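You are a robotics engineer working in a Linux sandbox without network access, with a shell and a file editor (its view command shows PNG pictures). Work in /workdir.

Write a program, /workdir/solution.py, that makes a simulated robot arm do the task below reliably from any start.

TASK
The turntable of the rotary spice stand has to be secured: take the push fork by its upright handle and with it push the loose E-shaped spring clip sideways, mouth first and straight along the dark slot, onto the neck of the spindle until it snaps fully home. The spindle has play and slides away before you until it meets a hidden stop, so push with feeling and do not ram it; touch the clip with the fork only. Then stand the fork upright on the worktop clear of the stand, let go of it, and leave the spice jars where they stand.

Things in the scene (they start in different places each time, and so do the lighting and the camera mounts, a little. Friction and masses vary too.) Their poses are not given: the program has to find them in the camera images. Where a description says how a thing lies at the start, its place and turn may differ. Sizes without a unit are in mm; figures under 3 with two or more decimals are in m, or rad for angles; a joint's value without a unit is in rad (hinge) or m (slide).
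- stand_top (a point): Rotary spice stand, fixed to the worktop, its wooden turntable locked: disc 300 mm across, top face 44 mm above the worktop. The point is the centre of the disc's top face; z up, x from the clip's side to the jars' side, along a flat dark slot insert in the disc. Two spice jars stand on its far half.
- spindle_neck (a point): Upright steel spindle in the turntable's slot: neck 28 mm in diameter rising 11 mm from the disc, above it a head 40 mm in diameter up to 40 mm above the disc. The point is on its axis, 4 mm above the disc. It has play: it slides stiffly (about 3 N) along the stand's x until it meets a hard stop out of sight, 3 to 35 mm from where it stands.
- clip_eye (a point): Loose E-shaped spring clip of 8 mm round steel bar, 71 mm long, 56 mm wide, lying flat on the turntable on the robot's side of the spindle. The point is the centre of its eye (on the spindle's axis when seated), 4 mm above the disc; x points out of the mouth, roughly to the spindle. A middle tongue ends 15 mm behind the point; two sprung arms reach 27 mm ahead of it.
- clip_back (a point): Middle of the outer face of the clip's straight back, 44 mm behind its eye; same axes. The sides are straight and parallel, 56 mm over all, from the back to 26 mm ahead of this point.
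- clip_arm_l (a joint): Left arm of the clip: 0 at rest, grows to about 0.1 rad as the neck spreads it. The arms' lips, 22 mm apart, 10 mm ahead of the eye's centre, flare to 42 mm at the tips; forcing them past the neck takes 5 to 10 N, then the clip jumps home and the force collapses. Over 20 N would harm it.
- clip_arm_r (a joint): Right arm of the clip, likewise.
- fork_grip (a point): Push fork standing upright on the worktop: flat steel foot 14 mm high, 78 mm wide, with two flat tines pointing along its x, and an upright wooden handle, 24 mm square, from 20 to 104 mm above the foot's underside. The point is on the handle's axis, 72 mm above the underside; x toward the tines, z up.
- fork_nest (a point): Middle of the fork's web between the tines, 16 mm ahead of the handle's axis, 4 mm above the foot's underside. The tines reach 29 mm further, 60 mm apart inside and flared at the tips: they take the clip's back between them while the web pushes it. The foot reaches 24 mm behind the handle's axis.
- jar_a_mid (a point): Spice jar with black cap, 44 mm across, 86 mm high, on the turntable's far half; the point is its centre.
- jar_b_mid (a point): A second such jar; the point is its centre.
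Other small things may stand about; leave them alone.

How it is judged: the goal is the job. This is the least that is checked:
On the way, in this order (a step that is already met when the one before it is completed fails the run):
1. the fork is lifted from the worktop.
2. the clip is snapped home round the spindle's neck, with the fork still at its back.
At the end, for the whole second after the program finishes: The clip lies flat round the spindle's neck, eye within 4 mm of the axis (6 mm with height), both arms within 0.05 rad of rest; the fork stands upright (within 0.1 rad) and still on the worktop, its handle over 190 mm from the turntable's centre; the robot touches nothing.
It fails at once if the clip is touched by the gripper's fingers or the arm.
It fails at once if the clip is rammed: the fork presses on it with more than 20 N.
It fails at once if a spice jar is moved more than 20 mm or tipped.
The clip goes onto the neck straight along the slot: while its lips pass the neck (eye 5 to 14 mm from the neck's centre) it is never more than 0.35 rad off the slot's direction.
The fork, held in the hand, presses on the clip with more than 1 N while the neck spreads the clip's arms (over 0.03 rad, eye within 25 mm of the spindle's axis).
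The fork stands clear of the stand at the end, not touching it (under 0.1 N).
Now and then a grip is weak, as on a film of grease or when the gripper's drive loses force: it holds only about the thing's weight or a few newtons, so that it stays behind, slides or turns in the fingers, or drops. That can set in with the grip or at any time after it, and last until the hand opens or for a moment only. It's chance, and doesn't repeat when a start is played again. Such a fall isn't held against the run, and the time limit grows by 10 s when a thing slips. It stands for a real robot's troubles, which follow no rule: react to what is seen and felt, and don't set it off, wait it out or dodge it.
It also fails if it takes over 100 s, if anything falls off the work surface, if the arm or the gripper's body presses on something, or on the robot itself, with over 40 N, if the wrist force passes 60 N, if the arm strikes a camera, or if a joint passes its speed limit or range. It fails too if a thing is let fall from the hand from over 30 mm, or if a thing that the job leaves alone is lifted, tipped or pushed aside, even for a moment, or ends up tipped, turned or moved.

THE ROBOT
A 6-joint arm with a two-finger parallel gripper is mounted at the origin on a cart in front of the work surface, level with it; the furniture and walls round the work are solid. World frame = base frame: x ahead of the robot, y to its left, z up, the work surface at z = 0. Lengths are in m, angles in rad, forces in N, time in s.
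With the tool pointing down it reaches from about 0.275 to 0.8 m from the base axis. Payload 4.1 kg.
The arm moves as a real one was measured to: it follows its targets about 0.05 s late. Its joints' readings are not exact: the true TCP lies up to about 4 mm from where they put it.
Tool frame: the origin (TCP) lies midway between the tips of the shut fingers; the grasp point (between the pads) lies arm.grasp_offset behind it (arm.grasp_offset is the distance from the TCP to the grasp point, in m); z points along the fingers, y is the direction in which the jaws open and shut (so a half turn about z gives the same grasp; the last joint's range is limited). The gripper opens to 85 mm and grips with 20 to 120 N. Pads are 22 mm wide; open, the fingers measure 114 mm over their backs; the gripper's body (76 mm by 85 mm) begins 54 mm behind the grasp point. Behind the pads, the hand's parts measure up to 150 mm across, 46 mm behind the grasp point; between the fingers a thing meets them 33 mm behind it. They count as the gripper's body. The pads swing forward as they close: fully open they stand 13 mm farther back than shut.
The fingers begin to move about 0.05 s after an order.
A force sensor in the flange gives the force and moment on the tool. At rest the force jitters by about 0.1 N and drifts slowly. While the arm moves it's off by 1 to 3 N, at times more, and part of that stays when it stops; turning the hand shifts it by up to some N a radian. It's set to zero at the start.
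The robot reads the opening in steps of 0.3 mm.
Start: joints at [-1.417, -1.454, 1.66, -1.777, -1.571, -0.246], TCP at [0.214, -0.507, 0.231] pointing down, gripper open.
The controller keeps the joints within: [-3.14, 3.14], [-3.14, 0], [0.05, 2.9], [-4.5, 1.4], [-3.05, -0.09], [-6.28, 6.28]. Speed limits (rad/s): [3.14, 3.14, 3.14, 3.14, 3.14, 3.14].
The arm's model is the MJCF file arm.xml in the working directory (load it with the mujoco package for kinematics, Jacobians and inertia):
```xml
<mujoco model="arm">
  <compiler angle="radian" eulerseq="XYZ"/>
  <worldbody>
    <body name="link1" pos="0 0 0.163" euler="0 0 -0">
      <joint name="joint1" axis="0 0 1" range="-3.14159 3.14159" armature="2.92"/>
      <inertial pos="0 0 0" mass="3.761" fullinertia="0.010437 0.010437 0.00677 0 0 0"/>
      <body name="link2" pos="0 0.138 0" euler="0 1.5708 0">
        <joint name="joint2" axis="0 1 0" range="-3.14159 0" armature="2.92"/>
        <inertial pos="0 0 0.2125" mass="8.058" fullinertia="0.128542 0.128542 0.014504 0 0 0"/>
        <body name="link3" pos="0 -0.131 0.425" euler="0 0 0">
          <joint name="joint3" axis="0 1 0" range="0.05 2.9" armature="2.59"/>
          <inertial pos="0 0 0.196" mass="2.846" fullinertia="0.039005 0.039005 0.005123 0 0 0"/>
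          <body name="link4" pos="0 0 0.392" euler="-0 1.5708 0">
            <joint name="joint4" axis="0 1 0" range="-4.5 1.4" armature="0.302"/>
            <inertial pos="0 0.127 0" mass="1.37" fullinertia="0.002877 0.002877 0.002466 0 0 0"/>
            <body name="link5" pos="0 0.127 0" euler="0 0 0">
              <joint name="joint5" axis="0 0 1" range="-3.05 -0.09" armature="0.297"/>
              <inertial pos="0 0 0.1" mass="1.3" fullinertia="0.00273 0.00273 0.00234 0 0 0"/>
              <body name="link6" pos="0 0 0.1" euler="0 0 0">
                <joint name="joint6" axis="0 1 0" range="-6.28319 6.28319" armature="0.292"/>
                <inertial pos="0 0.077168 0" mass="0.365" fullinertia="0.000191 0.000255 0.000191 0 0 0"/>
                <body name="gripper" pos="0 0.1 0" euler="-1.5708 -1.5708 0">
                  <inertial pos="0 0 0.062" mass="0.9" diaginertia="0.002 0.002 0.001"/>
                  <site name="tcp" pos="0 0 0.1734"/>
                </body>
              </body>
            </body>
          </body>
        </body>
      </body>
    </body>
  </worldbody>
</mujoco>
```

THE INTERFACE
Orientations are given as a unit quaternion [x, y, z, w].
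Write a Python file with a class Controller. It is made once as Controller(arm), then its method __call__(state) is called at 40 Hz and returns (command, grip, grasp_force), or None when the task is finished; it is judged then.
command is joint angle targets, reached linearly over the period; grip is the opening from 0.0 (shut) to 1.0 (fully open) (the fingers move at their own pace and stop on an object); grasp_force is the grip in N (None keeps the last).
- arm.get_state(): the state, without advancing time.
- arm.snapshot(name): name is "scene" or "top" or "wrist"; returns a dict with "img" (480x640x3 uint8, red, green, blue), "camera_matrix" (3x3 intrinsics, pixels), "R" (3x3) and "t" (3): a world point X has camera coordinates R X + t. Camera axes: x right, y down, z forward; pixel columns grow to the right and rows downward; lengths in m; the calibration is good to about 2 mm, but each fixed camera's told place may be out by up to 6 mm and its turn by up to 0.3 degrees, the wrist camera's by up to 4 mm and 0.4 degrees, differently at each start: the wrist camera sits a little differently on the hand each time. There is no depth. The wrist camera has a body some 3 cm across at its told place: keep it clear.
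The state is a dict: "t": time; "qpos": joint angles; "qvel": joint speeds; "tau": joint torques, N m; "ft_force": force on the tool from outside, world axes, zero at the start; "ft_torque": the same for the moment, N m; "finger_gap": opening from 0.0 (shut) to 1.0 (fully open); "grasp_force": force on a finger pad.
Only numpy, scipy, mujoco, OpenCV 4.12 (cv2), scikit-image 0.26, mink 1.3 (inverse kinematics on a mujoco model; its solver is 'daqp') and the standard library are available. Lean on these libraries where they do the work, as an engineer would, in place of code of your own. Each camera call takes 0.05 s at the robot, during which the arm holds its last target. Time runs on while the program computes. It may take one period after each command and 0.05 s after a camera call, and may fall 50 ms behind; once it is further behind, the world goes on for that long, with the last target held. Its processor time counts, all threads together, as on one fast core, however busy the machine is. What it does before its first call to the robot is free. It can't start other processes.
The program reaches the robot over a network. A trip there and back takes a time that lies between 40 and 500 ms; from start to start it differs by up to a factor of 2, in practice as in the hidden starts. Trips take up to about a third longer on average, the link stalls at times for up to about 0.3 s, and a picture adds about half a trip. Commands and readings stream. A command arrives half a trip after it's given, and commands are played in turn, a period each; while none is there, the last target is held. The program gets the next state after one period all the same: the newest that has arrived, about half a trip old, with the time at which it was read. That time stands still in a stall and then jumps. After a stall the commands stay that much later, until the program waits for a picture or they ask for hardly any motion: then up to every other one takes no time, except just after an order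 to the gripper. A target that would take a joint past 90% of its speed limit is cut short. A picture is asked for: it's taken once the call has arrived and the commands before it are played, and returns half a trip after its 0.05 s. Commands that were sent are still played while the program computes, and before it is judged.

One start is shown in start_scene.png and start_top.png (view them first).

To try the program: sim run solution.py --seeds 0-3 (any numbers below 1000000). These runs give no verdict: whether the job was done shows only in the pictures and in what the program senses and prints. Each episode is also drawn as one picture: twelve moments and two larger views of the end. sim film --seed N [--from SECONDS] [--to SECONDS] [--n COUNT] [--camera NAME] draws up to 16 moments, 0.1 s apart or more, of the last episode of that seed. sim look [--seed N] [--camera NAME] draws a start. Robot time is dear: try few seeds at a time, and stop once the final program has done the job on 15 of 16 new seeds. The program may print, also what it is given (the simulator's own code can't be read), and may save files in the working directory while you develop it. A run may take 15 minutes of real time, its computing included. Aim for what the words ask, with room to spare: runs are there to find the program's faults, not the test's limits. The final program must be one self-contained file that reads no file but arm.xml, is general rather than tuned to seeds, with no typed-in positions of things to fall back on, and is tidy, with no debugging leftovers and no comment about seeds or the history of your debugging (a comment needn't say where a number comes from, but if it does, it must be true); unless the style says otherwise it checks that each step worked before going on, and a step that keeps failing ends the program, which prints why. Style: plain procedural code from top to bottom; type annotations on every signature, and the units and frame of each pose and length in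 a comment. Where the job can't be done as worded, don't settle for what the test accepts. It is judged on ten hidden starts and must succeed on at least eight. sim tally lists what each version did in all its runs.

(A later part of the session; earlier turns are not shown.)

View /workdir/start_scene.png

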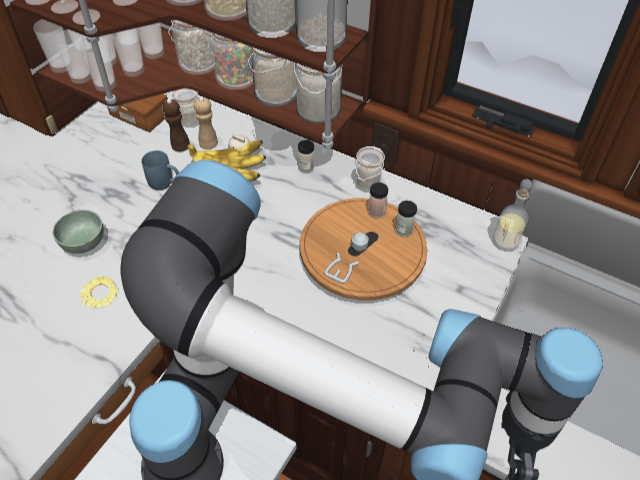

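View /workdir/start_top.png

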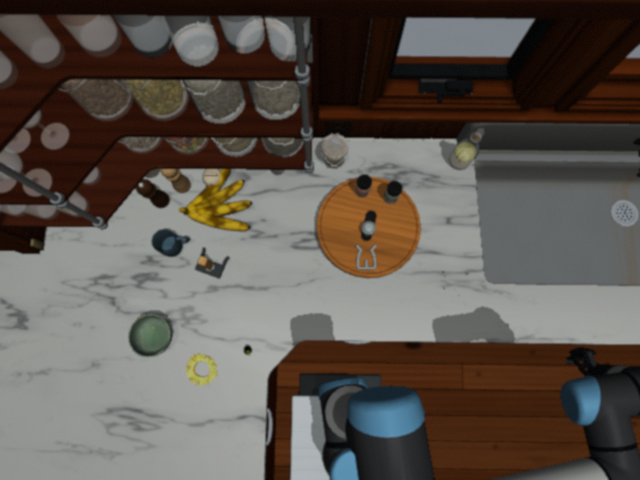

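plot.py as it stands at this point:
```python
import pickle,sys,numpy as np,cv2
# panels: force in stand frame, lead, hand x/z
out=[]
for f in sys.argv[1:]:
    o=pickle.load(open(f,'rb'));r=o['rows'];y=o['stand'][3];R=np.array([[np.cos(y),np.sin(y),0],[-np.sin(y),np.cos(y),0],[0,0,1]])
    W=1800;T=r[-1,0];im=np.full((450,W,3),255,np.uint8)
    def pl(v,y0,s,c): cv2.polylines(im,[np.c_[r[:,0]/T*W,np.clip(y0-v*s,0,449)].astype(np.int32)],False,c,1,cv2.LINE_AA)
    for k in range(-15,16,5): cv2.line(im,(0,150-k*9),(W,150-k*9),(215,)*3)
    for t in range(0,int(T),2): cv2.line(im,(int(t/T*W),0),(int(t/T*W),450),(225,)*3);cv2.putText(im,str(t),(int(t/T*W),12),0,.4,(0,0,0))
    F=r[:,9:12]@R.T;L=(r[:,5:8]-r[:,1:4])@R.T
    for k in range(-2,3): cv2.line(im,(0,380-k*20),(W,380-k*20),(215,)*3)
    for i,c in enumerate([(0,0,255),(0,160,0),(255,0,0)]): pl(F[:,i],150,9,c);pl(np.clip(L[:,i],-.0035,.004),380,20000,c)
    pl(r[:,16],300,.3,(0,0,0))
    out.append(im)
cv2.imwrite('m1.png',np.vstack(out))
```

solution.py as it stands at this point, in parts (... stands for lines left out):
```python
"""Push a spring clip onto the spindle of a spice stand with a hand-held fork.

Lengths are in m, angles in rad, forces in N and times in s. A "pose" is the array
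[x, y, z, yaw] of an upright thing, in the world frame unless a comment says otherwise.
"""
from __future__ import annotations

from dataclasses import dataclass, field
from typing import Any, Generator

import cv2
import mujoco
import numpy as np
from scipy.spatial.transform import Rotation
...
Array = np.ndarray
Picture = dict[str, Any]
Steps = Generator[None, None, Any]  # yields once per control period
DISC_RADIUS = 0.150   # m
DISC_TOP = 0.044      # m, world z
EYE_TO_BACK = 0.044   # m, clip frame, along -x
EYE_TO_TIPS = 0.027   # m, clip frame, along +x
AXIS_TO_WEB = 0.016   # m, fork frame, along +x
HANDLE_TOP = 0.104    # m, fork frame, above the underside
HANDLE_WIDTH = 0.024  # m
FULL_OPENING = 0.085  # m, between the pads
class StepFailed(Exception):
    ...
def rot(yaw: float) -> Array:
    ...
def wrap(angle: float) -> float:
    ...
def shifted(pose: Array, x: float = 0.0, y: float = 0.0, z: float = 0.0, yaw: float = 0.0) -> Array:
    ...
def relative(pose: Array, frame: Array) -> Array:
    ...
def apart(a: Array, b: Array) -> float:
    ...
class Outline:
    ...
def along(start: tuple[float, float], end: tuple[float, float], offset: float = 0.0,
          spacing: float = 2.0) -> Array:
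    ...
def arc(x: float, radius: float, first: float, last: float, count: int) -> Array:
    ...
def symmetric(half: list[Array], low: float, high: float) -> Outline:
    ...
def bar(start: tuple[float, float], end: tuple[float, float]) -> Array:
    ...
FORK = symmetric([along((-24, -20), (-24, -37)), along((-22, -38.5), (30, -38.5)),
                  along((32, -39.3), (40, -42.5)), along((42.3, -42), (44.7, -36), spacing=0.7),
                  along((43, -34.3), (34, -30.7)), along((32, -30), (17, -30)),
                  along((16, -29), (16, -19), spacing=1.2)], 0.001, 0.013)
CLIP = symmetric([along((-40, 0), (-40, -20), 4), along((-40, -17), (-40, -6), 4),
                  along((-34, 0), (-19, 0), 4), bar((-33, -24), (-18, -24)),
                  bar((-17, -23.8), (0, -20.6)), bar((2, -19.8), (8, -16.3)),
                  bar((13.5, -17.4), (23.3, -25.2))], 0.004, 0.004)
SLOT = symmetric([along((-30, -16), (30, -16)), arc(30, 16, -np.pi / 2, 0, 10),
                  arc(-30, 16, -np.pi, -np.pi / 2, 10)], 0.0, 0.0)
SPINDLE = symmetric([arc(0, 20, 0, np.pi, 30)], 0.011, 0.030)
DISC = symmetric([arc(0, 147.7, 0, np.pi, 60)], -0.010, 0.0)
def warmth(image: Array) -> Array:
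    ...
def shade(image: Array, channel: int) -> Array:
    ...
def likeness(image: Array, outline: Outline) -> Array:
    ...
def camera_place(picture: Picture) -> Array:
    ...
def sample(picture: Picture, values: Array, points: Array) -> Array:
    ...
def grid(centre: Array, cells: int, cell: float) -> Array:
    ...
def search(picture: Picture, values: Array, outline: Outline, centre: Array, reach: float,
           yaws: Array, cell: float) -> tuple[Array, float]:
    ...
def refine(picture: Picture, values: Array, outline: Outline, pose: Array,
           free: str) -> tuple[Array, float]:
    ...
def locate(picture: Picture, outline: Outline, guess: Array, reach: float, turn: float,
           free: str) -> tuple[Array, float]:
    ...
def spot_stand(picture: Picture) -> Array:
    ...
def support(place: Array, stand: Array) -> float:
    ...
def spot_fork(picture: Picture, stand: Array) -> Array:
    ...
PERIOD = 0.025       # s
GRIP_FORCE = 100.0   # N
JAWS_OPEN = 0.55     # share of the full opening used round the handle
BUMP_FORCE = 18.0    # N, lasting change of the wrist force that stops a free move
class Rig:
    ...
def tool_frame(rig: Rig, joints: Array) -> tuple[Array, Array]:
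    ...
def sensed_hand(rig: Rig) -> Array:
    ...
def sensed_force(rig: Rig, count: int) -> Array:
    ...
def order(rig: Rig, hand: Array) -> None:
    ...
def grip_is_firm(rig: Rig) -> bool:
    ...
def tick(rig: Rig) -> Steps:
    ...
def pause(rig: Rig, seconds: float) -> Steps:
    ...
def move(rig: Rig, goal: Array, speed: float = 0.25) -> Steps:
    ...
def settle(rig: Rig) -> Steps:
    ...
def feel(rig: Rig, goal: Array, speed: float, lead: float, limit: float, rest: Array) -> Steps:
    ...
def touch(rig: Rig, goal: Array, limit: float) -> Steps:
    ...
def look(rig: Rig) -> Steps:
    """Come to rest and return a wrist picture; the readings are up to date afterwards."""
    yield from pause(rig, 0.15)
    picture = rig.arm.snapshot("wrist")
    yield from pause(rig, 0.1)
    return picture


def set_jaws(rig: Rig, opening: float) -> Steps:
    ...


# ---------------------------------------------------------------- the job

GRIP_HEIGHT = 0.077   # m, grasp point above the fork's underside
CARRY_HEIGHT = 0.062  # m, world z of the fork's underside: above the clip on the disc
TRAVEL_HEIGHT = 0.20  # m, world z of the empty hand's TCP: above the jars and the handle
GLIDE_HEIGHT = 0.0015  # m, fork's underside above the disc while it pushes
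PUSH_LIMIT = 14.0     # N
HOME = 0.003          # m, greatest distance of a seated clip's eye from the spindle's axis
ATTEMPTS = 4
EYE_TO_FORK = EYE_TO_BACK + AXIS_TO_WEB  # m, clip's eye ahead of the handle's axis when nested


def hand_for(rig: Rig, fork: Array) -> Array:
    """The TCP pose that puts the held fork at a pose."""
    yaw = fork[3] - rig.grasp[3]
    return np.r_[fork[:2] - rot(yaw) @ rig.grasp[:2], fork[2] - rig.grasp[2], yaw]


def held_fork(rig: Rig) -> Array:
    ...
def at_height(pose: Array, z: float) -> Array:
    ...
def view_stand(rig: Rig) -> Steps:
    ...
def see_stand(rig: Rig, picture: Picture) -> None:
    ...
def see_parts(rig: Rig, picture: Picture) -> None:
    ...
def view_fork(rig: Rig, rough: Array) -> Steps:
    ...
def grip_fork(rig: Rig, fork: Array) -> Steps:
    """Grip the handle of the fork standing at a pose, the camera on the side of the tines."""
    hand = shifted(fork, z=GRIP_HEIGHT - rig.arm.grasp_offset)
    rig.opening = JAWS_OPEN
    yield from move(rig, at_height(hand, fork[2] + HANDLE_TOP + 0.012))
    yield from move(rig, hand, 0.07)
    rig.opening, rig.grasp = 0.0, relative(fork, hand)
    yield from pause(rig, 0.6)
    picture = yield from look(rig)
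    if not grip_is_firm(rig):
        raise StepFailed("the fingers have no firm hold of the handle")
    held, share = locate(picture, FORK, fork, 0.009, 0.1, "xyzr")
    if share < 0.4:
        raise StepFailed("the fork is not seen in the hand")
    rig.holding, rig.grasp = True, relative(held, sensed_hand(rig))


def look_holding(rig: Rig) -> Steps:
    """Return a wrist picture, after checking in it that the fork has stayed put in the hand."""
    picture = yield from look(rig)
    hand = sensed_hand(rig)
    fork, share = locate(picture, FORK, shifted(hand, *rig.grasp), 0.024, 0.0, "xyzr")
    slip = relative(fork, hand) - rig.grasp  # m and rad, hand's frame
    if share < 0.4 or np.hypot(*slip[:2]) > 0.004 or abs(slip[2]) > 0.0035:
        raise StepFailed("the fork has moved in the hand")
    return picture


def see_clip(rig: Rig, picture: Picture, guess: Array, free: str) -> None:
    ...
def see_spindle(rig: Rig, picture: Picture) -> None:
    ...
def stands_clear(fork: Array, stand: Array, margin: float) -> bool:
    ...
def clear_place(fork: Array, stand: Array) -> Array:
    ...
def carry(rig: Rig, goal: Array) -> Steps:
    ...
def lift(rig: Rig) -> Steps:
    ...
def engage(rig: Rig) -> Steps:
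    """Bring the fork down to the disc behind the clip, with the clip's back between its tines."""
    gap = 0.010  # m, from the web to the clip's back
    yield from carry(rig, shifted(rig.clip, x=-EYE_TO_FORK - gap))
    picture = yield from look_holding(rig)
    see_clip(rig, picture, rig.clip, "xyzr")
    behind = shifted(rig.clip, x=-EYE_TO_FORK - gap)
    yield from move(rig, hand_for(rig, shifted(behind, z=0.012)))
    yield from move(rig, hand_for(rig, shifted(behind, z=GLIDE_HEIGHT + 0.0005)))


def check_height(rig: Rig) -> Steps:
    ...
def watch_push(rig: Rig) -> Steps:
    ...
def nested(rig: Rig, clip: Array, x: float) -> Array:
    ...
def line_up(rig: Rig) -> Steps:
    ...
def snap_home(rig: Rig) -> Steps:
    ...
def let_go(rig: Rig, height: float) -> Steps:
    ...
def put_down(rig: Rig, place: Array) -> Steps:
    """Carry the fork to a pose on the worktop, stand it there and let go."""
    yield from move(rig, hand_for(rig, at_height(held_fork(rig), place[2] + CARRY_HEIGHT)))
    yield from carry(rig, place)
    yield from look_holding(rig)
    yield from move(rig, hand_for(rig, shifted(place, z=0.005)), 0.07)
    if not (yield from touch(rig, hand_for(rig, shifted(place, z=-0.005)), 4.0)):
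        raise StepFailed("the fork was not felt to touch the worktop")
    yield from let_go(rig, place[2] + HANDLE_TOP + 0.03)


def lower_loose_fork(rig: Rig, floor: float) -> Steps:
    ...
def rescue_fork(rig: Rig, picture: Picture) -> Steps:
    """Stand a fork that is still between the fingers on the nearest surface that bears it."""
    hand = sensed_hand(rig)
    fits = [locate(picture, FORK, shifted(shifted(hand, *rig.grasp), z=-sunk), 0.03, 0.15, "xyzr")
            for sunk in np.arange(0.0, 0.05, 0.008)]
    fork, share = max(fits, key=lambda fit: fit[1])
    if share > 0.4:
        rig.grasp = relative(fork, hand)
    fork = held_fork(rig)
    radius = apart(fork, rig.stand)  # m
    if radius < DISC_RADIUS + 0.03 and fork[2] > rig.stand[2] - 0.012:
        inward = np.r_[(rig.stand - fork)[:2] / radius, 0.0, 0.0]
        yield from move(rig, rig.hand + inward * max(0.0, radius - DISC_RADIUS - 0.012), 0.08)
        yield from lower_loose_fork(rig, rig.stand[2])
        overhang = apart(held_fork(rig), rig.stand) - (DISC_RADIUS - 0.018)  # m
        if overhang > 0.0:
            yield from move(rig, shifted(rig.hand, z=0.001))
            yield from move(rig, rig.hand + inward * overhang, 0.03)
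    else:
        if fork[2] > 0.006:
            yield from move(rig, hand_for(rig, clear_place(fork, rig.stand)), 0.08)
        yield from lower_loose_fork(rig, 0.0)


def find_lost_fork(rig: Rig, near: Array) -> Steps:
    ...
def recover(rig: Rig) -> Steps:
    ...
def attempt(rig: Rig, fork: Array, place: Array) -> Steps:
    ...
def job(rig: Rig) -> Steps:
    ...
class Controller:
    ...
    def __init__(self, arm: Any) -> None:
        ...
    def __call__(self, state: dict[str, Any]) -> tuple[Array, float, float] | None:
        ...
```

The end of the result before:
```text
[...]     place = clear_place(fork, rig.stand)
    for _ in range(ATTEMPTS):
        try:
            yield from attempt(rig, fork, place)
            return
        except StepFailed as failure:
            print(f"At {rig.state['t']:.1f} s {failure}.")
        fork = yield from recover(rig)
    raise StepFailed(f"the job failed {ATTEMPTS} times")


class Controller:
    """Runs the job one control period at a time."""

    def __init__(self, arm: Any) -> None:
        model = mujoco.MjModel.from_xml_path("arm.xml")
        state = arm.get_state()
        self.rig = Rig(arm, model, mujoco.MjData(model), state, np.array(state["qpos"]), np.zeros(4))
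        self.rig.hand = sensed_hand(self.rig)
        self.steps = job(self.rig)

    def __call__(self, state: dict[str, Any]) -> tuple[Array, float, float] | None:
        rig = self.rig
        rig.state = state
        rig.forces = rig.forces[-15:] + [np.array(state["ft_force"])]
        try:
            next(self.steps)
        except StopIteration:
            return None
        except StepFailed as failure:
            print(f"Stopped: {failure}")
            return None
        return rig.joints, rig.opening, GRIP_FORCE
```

```bash
cd /workdir; python - <<'E'
import pickle,glob,numpy as np
np.set_printoptions(precision=1,suppress=True,linewidth=200)
for f in sorted(glob.glob('d/r_*')):
    o=pickle.load(open(f,'rb'));r=o['rows'];s=o['stand'];c,n=np.cos(s[3]),np.sin(s[3])
    p=(r[:,1:3]-s[:2])@np.array([[c,-n],[n,c]]);k=np.where((p[:,0]>-.07)&(p[:,1]>.004)&(p[:,1]<.07)&(r[:,16]>60)&(r[:,3]>.11))[0]
    if len(k): print(f,np.linalg.norm(r[k,9:12]-r[k[0]-3,9:12],axis=1))
s=open('p_task.py').read()
def sub(a,b,n=1):
    global s
    assert s.count(a)==n,a
    s=s.replace(a,b)
sub('''place[2] + CARRY_HEIGHT)))
''','''place[2] + CARRY_HEIGHT)))
    distance = apart(held_fork(rig), rig.spindle)  # m
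    if distance < TURNING_ROOM:
        away = np.r_[(held_fork(rig) - rig.spindle)[:2] / distance, 0.0, 0.0]
        yield from move(rig, rig.hand + away * (TURNING_ROOM - distance))
''')
sub('''PUSH_LIMIT = 14.0 ''','''TURNING_ROOM = 0.10   # m, handle's axis from the spindle's: the tines then clear its head
PUSH_LIMIT = 14.0 ''')
sub('''GLIDE_HEIGHT = 0.0015  # m''','''GLIDE = 0.0015        # m''')
s=s.replace('GLIDE_HEIGHT','GLIDE')
sub("relative(held, sensed_hand(rig))","relative(held, rig.hand)")
sub('''    hand = sensed_hand(rig)
    fork, share = locate(picture, FORK, shifted(hand, *rig.grasp), 0.024, 0.0, "xyzr")
    slip = relative(fork, hand)''','''    fork, share = locate(picture, FORK, held_fork(rig), 0.024, 0.0, "xyzr")
    slip = relative(fork, rig.hand)''')
sub('''    hand = sensed_hand(rig)
    fits = [locate(picture, FORK, shifted(shifted(hand, *rig.grasp), z=-sunk)''','''    fits = [locate(picture, FORK, shifted(held_fork(rig), z=-sunk)''')
sub("relative(fork, hand) - rig.grasp, apart","relative(fork, rig.hand) - rig.grasp, apart")
sub('''0.4:
        rig.grasp = relative(fork, hand)''','''0.4:
        rig.grasp = relative(fork, rig.hand)''')
sub("return a wrist picture; the readings are up to date afterwards.","return a wrist picture.")
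sub("ATTEMPTS = 4\nEYE_TO_FORK = EYE_TO_BACK + AXIS_TO_WEB  # m, clip's eye ahead of the handle's axis when nested\n","EYE_TO_FORK = EYE_TO_BACK + AXIS_TO_WEB  # m, clip's eye ahead of the handle's axis when nested\nATTEMPTS = 4\n")
sub("ATTEMPTS = 4\n","ATTEMPTS = 4\n")
open('p_task.py','w').write(s)
s=open('p_vision.py').read()
sub('''unless a comment says otherwise.
''','''unless a comment says otherwise.
Bare lengths in calls are in m too; those given to shifted() are in the shifted pose's own frame.
''')
open('p_vision.py','w').write(s)
E
cat > build.sh <<'E'
cat p_vision.py p_task.py p_dev.py > dev.py
cat p_vision.py p_task.py | grep -v "^ *log(" | cat -s | python -c "
import sys,re
s=sys.stdin.read()
s=re.sub(r'\n\n(?=(def |class |@dataclass|# -----|# Each frame))',r'\n\n\n',s)
s=re.sub(r'(# -{20}[^\n]*)\n\n\n',r'\1\n\n',s)
open('solution.py','w').write(s)"
E
sh build.sh; sim run solution.py --seeds 100-103
```

```text
d/r_224024499.pkl [1.  1.1 1.1 0.9 1.3 1.2 0.4 0.9 1.4 1.  0.7]
d/r_224026100.pkl [0.7 1.2 1.  0.8 1.  1.  1.  1.  1.  1.  5.  2.5 1.4 8.9 4. ]
d/r_224230615.pkl [0.9 0.6 1.2 1.1 1.3 1.6 1.5 1.4 0.8 2.2 3.4 2.4 1.9 1.7]
d/r_224231633.pkl [0.9 1.  0.9 0.5 1.  0.8 1.1 1.3 1.4 2.2 3.7 7.5 0.5 1.  0.6 0.5 1.2 1. ]
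d/r_224232775.pkl [ 1.2  1.1  1.4  1.   1.4  1.2  1.1  1.   1.2  9.4 14.7 17.8  4.8  2.1  2.   2.4]
d/r_224234747.pkl [1.1 1.1 1.3 1.1 1.3 1.3 1.5 1.5 1.4 1.6 1.8]
d/r_224332617.pkl [0.8 0.2 0.4 0.7 1.4 1.3 1.6 1.2 1.6 1.4 2.1 2.1 1.1 1.1 1.  1.2]
d/r_224463325.pkl [0.7 1.  1.7 1.9 2.8 1.9 1.6 1.6 1.6 1.3 1.2 1.1 1.2 1.1 1.4 1.2 1.3 1.6 1.6 1.6 1.8 2.  1.9 1.6 1.6 2.1 2.3 2.  2.1 2.  1.9 2.  2.2]
d/r_224463697.pkl [ 0.8  0.5  0.5  0.7  0.9  1.   1.   1.2  1.6  1.7  1.1  1.3  1.   3.5 13.9 16.   7.   1.3  0.8  1.1]
d/r_224468274.pkl [0.8 0.9 0.8 0.6 1.1 0.6 0.9 0.6]
d/r_224483400.pkl [0.5 0.8 0.8 0.4 0.9 1.  1.3 1.7 1.1 0.5 0.9 1.2 1.4 1.  1.  0.9 1.6 0.7]
seed 100: ran (31.99 s, 0.11 s of it while the program computed)
  peaks (forces smoothed over 0.04 s; joint_speed as a share of its limit): {'wrist_N': 10.22, 'joint_speed': 0.38}
  printed:
    Clip home, its eye 1.1 mm from the spindle's axis.
    Done: the fork stands 338 mm from the turntable's centre.
seed 101: ran (33.28 s, 0.06 s of it while the program computed)
  peaks (forces smoothed over 0.04 s; joint_speed as a share of its limit): {'wrist_N': 8.11, 'joint_speed': 0.38}
  printed:
    Clip home, its eye 0.9 mm from the spindle's axis.
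    Done: the fork stands 514 mm from the turntable's centre.
seed 102: ran (32.57 s, 0.07 s of it while the program computed)
  peaks (forces smoothed over 0.04 s; joint_speed as a share of its limit): {'wrist_N': 8.75, 'joint_speed': 0.63}
  printed:
    Clip home, its eye 0.9 mm from the spindle's axis.
    Done: the fork stands 320 mm from the turntable's centre.
seed 103: ran (34.78 s, 0.11 s of it while the program computed)
  peaks (forces smoothed over 0.04 s; joint_speed as a share of its limit): {'wrist_N': 7.64, 'joint_speed': 0.52}
  printed:
    Clip home, its eye 1.0 mm from the spindle's axis.
    Done: the fork stands 472 mm from the turntable's centre.
seed 100 drawn, picture: /workdir/pics/film_22_100.png
seed 101 drawn, picture: /workdir/pics/film_22_101.png
seed 102 drawn, picture: /workdir/pics/film_22_102.png
seed 103 drawn, picture: /workdir/pics/film_22_103.png
4 run
```

```bash
cd /workdir; sim run dev.py --seeds 5 | grep -E "peaks|Done|d/r_|At |Stop"; python plot.py $(ls -t d/r_* | head -1); sim run solution.py --seeds 104-109
```

View /workdir/m1.png

View /workdir/pics/film_22_102.png

```text
  peaks (forces smoothed over 0.04 s; joint_speed as a share of its limit): {'wrist_N': 8.05, 'joint_speed': 0.39}
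    Done: the fork stands 278 mm from the turntable's centre.
    d/r_224687561.pkl
seed 104: ran (31.01 s, 0.11 s of it while the program computed)
  peaks (forces smoothed over 0.04 s; joint_speed as a share of its limit): {'wrist_N': 8.31, 'joint_speed': 0.45}
  printed:
    Clip home, its eye 0.9 mm from the spindle's axis.
    Done: the fork stands 318 mm from the turntable's centre.
seed 105: ran (33.37 s, 0.12 s of it while the program computed)
  peaks (forces smoothed over 0.04 s; joint_speed as a share of its limit): {'wrist_N': 7.89, 'joint_speed': 0.41}
  printed:
    Clip home, its eye 1.0 mm from the spindle's axis.
    Done: the fork stands 401 mm from the turntable's centre.
seed 106: ran (37.13 s, 0.12 s of it while the program computed)
  peaks (forces smoothed over 0.04 s; joint_speed as a share of its limit): {'wrist_N': 10.71, 'joint_speed': 0.37}
  printed:
    Clip home, its eye 0.9 mm from the spindle's axis.
    Done: the fork stands 554 mm from the turntable's centre.
seed 107: ran (46.88 s, 0.17 s of it while the program computed)
  peaks (forces smoothed over 0.04 s; joint_speed as a share of its limit): {'wrist_N': 7.13, 'joint_speed': 0.38}
  printed:
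    At 7.8 s the fingers have no firm hold of the handle.
    Clip home, its eye 0.9 mm from the spindle's axis.
    Done: the fork stands 580 mm from the turntable's centre.
seed 108: ran (34.51 s, 0.11 s of it while the program computed)
  peaks (forces smoothed over 0.04 s; joint_speed as a share of its limit): {'wrist_N': 9.76, 'joint_speed': 0.37}
  printed:
    Clip home, its eye 1.0 mm from the spindle's axis.
    Done: the fork stands 386 mm from the turntable's centre.
seed 109: ran (32.61 s, 0.05 s of it while the program computed)
  peaks (forces smoothed over 0.04 s; joint_speed as a share of its limit): {'wrist_N': 9.27, 'joint_speed': 0.44}
  printed:
    Clip home, its eye 1.1 mm from the spindle's axis.
    Done: the fork stands 346 mm from the turntable's centre.
seed 104 drawn, picture: /workdir/pics/film_29_104.png
seed 105 drawn, picture: /workdir/pics/film_29_105.png
seed 106 drawn, picture: /workdir/pics/film_29_106.png
seed 107 drawn, picture: /workdir/pics/film_29_107.png
seed 108 drawn, picture: /workdir/pics/film_29_108.png
seed 109 drawn, picture: /workdir/pics/film_29_109.png
6 run
```

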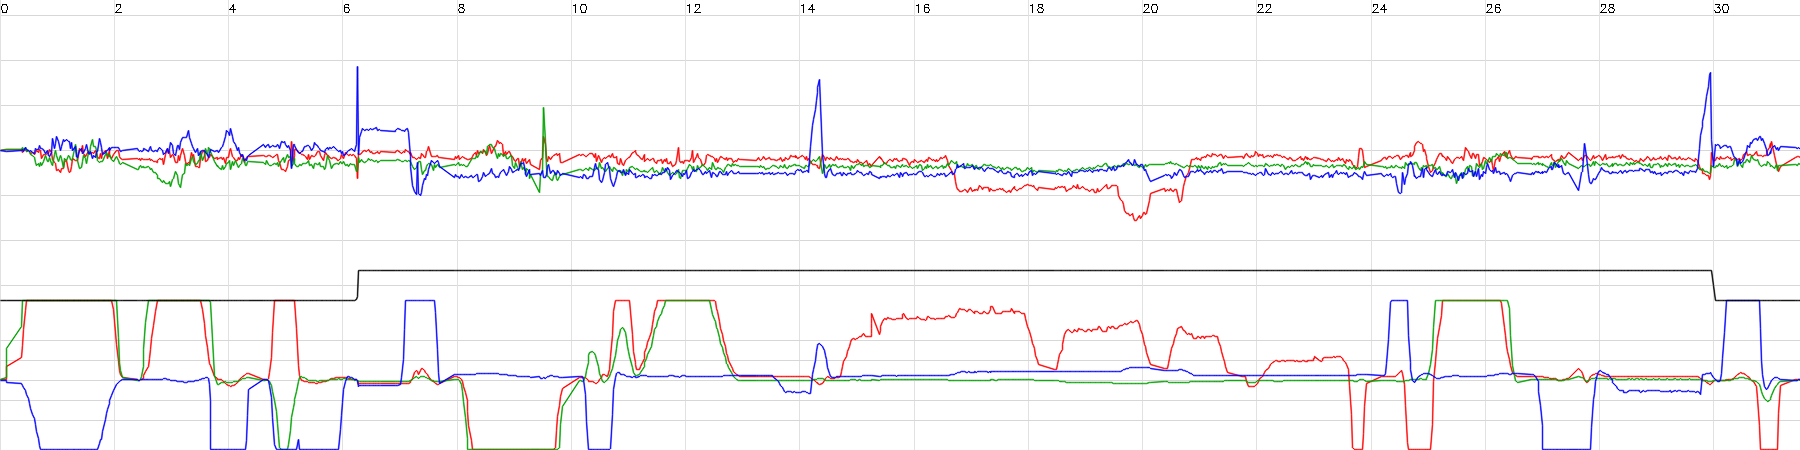

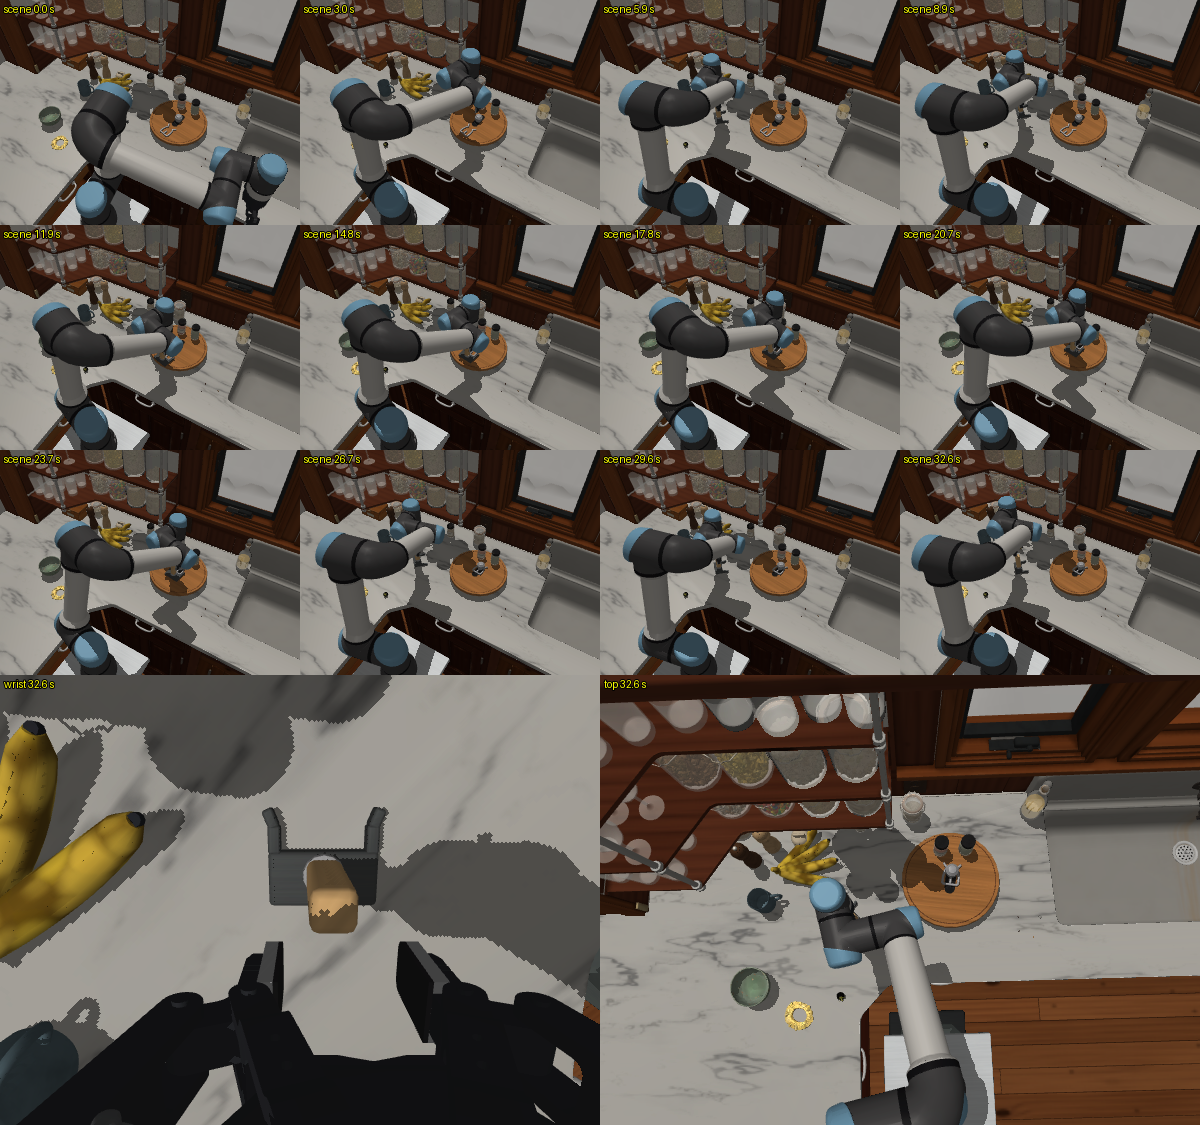

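```bash
cd /workdir; python - <<'E'
from solution import *
import pickle
np.set_printoptions(precision=4,suppress=True,linewidth=200)
o=pickle.load(open('d/r_224687561.pkl','rb'));r=o['rows'];s=o['stand']
for p in o['pics'][3:]:
    h=p['hand'];f,sf=locate(p,FORK,shifted(h,z=-.0585),.009,.1,'xyzr');out=[round(p['time'],1),'hand',relative(h,s)[:1],'fork',relative(f,h),round(sf,2)]
    if 12<p['time']<25:
        c,sc=locate(p,CLIP,at_height(shifted(f,x=.06),s[2]),.024,.35,'xyr');n,sn=locate(p,SPINDLE,s,.03,0,'xy');out+=['clip',relative(c,s)[:2],'sp',relative(n,s)[:2]]
    print(*out)
for row in r[(r[:,0]>20.3)&(r[:,0]<24)][::4]: print(round(row[0],2),relative(row[1:5],s)[:1],rot(-s[3])@row[9:11])
E
```

```text
6.9 hand [-0.0272] fork [-0.0003 -0.0019 -0.0593 -0.0039] 0.65
7.9 hand [-0.0272] fork [-0.0006 -0.002  -0.0594 -0.0067] 0.69
10.1 hand [-0.1501] fork [-0.0007 -0.0018 -0.0598 -0.004 ] 0.67
13.2 hand [-0.1035] fork [-0.0008 -0.0018 -0.0599 -0.0045] 0.63 clip [-0.0455 -0.002 ] sp [-0.0093  0.0011]
18.4 hand [-0.0715] fork [-0.0014 -0.0019 -0.0601 -0.0056] 0.64 clip [-0.0142  0.0008] sp [0.005  0.0006]
20.4 hand [-0.0572] fork [-0.0014 -0.0018 -0.0601 -0.0041] 0.63 clip [0.0001 0.0015] sp [0.0137 0.0004]
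21.7 hand [-0.0485] fork [-0.0007 -0.0019 -0.0601 -0.003 ] 0.64 clip [0.0141 0.0003] sp [0.0132 0.0004]
24.1 hand [-0.0495] fork [-0.0008 -0.0018 -0.06   -0.0037] 0.64 clip [0.0141 0.0002] sp [0.0132 0.0003]
26.8 hand [-0.0268] fork [-0.0007 -0.002  -0.0596 -0.0079] 0.71
31.4 hand [-0.0422] fork [ 0.0077 -0.006  -0.0616 -0.0123] 0.19
20.38 [-0.0578] [-4.3193 -1.5789]
20.48 [-0.0578] [-4.4868 -1.4943]
20.57 [-0.0578] [-4.4055 -1.6049]
20.68 [-0.0574] [-5.5778 -1.8631]
20.79 [-0.056] [-2.7673 -1.7674]
20.89 [-0.0548] [-1.0823 -1.8821]
20.98 [-0.0539] [-0.8931 -1.7661]
21.09 [-0.0528] [-0.7674 -2.0126]
21.18 [-0.0519] [-0.7219 -2.0012]
21.28 [-0.0509] [-0.5453 -1.8629]
21.38 [-0.05] [-0.4819 -1.7048]
21.49 [-0.0489] [-0.843  -1.7058]
21.82 [-0.0487] [-0.4282 -1.5923]
21.92 [-0.0487] [-0.7129 -1.7251]
22.02 [-0.0489] [-0.7393 -1.7711]
22.12 [-0.0492] [-0.7929 -1.8742]
22.22 [-0.0492] [-0.7038 -1.7898]
22.32 [-0.0491] [-0.649  -1.7449]
22.42 [-0.0487] [-0.7197 -1.5649]
22.52 [-0.0483] [-0.9361 -1.9012]
22.62 [-0.0479] [-1.2092 -1.7435]
22.73 [-0.0474] [-0.9142 -1.7842]
22.82 [-0.0471] [-1.142 -1.61 ]
22.92 [-0.0467] [-1.0395 -1.5381]
23.0 [-0.0464] [-0.8826 -1.6657]
23.13 [-0.0459] [-1.0637 -1.6703]
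23.22 [-0.0457] [-1.2691 -1.6686]
23.32 [-0.0453] [-1.1471 -1.648 ]
23.42 [-0.0449] [-1.1426 -1.7068]
23.52 [-0.0445] [-1.1723 -1.6521]
23.62 [-0.0441] [-1.0485 -1.8505]
23.72 [-0.0438] [-2.0227 -2.1659]
23.82 [-0.0448] [ 0.1748 -1.8126]
23.92 [-0.0493] [-1.8372 -1.5567]
```

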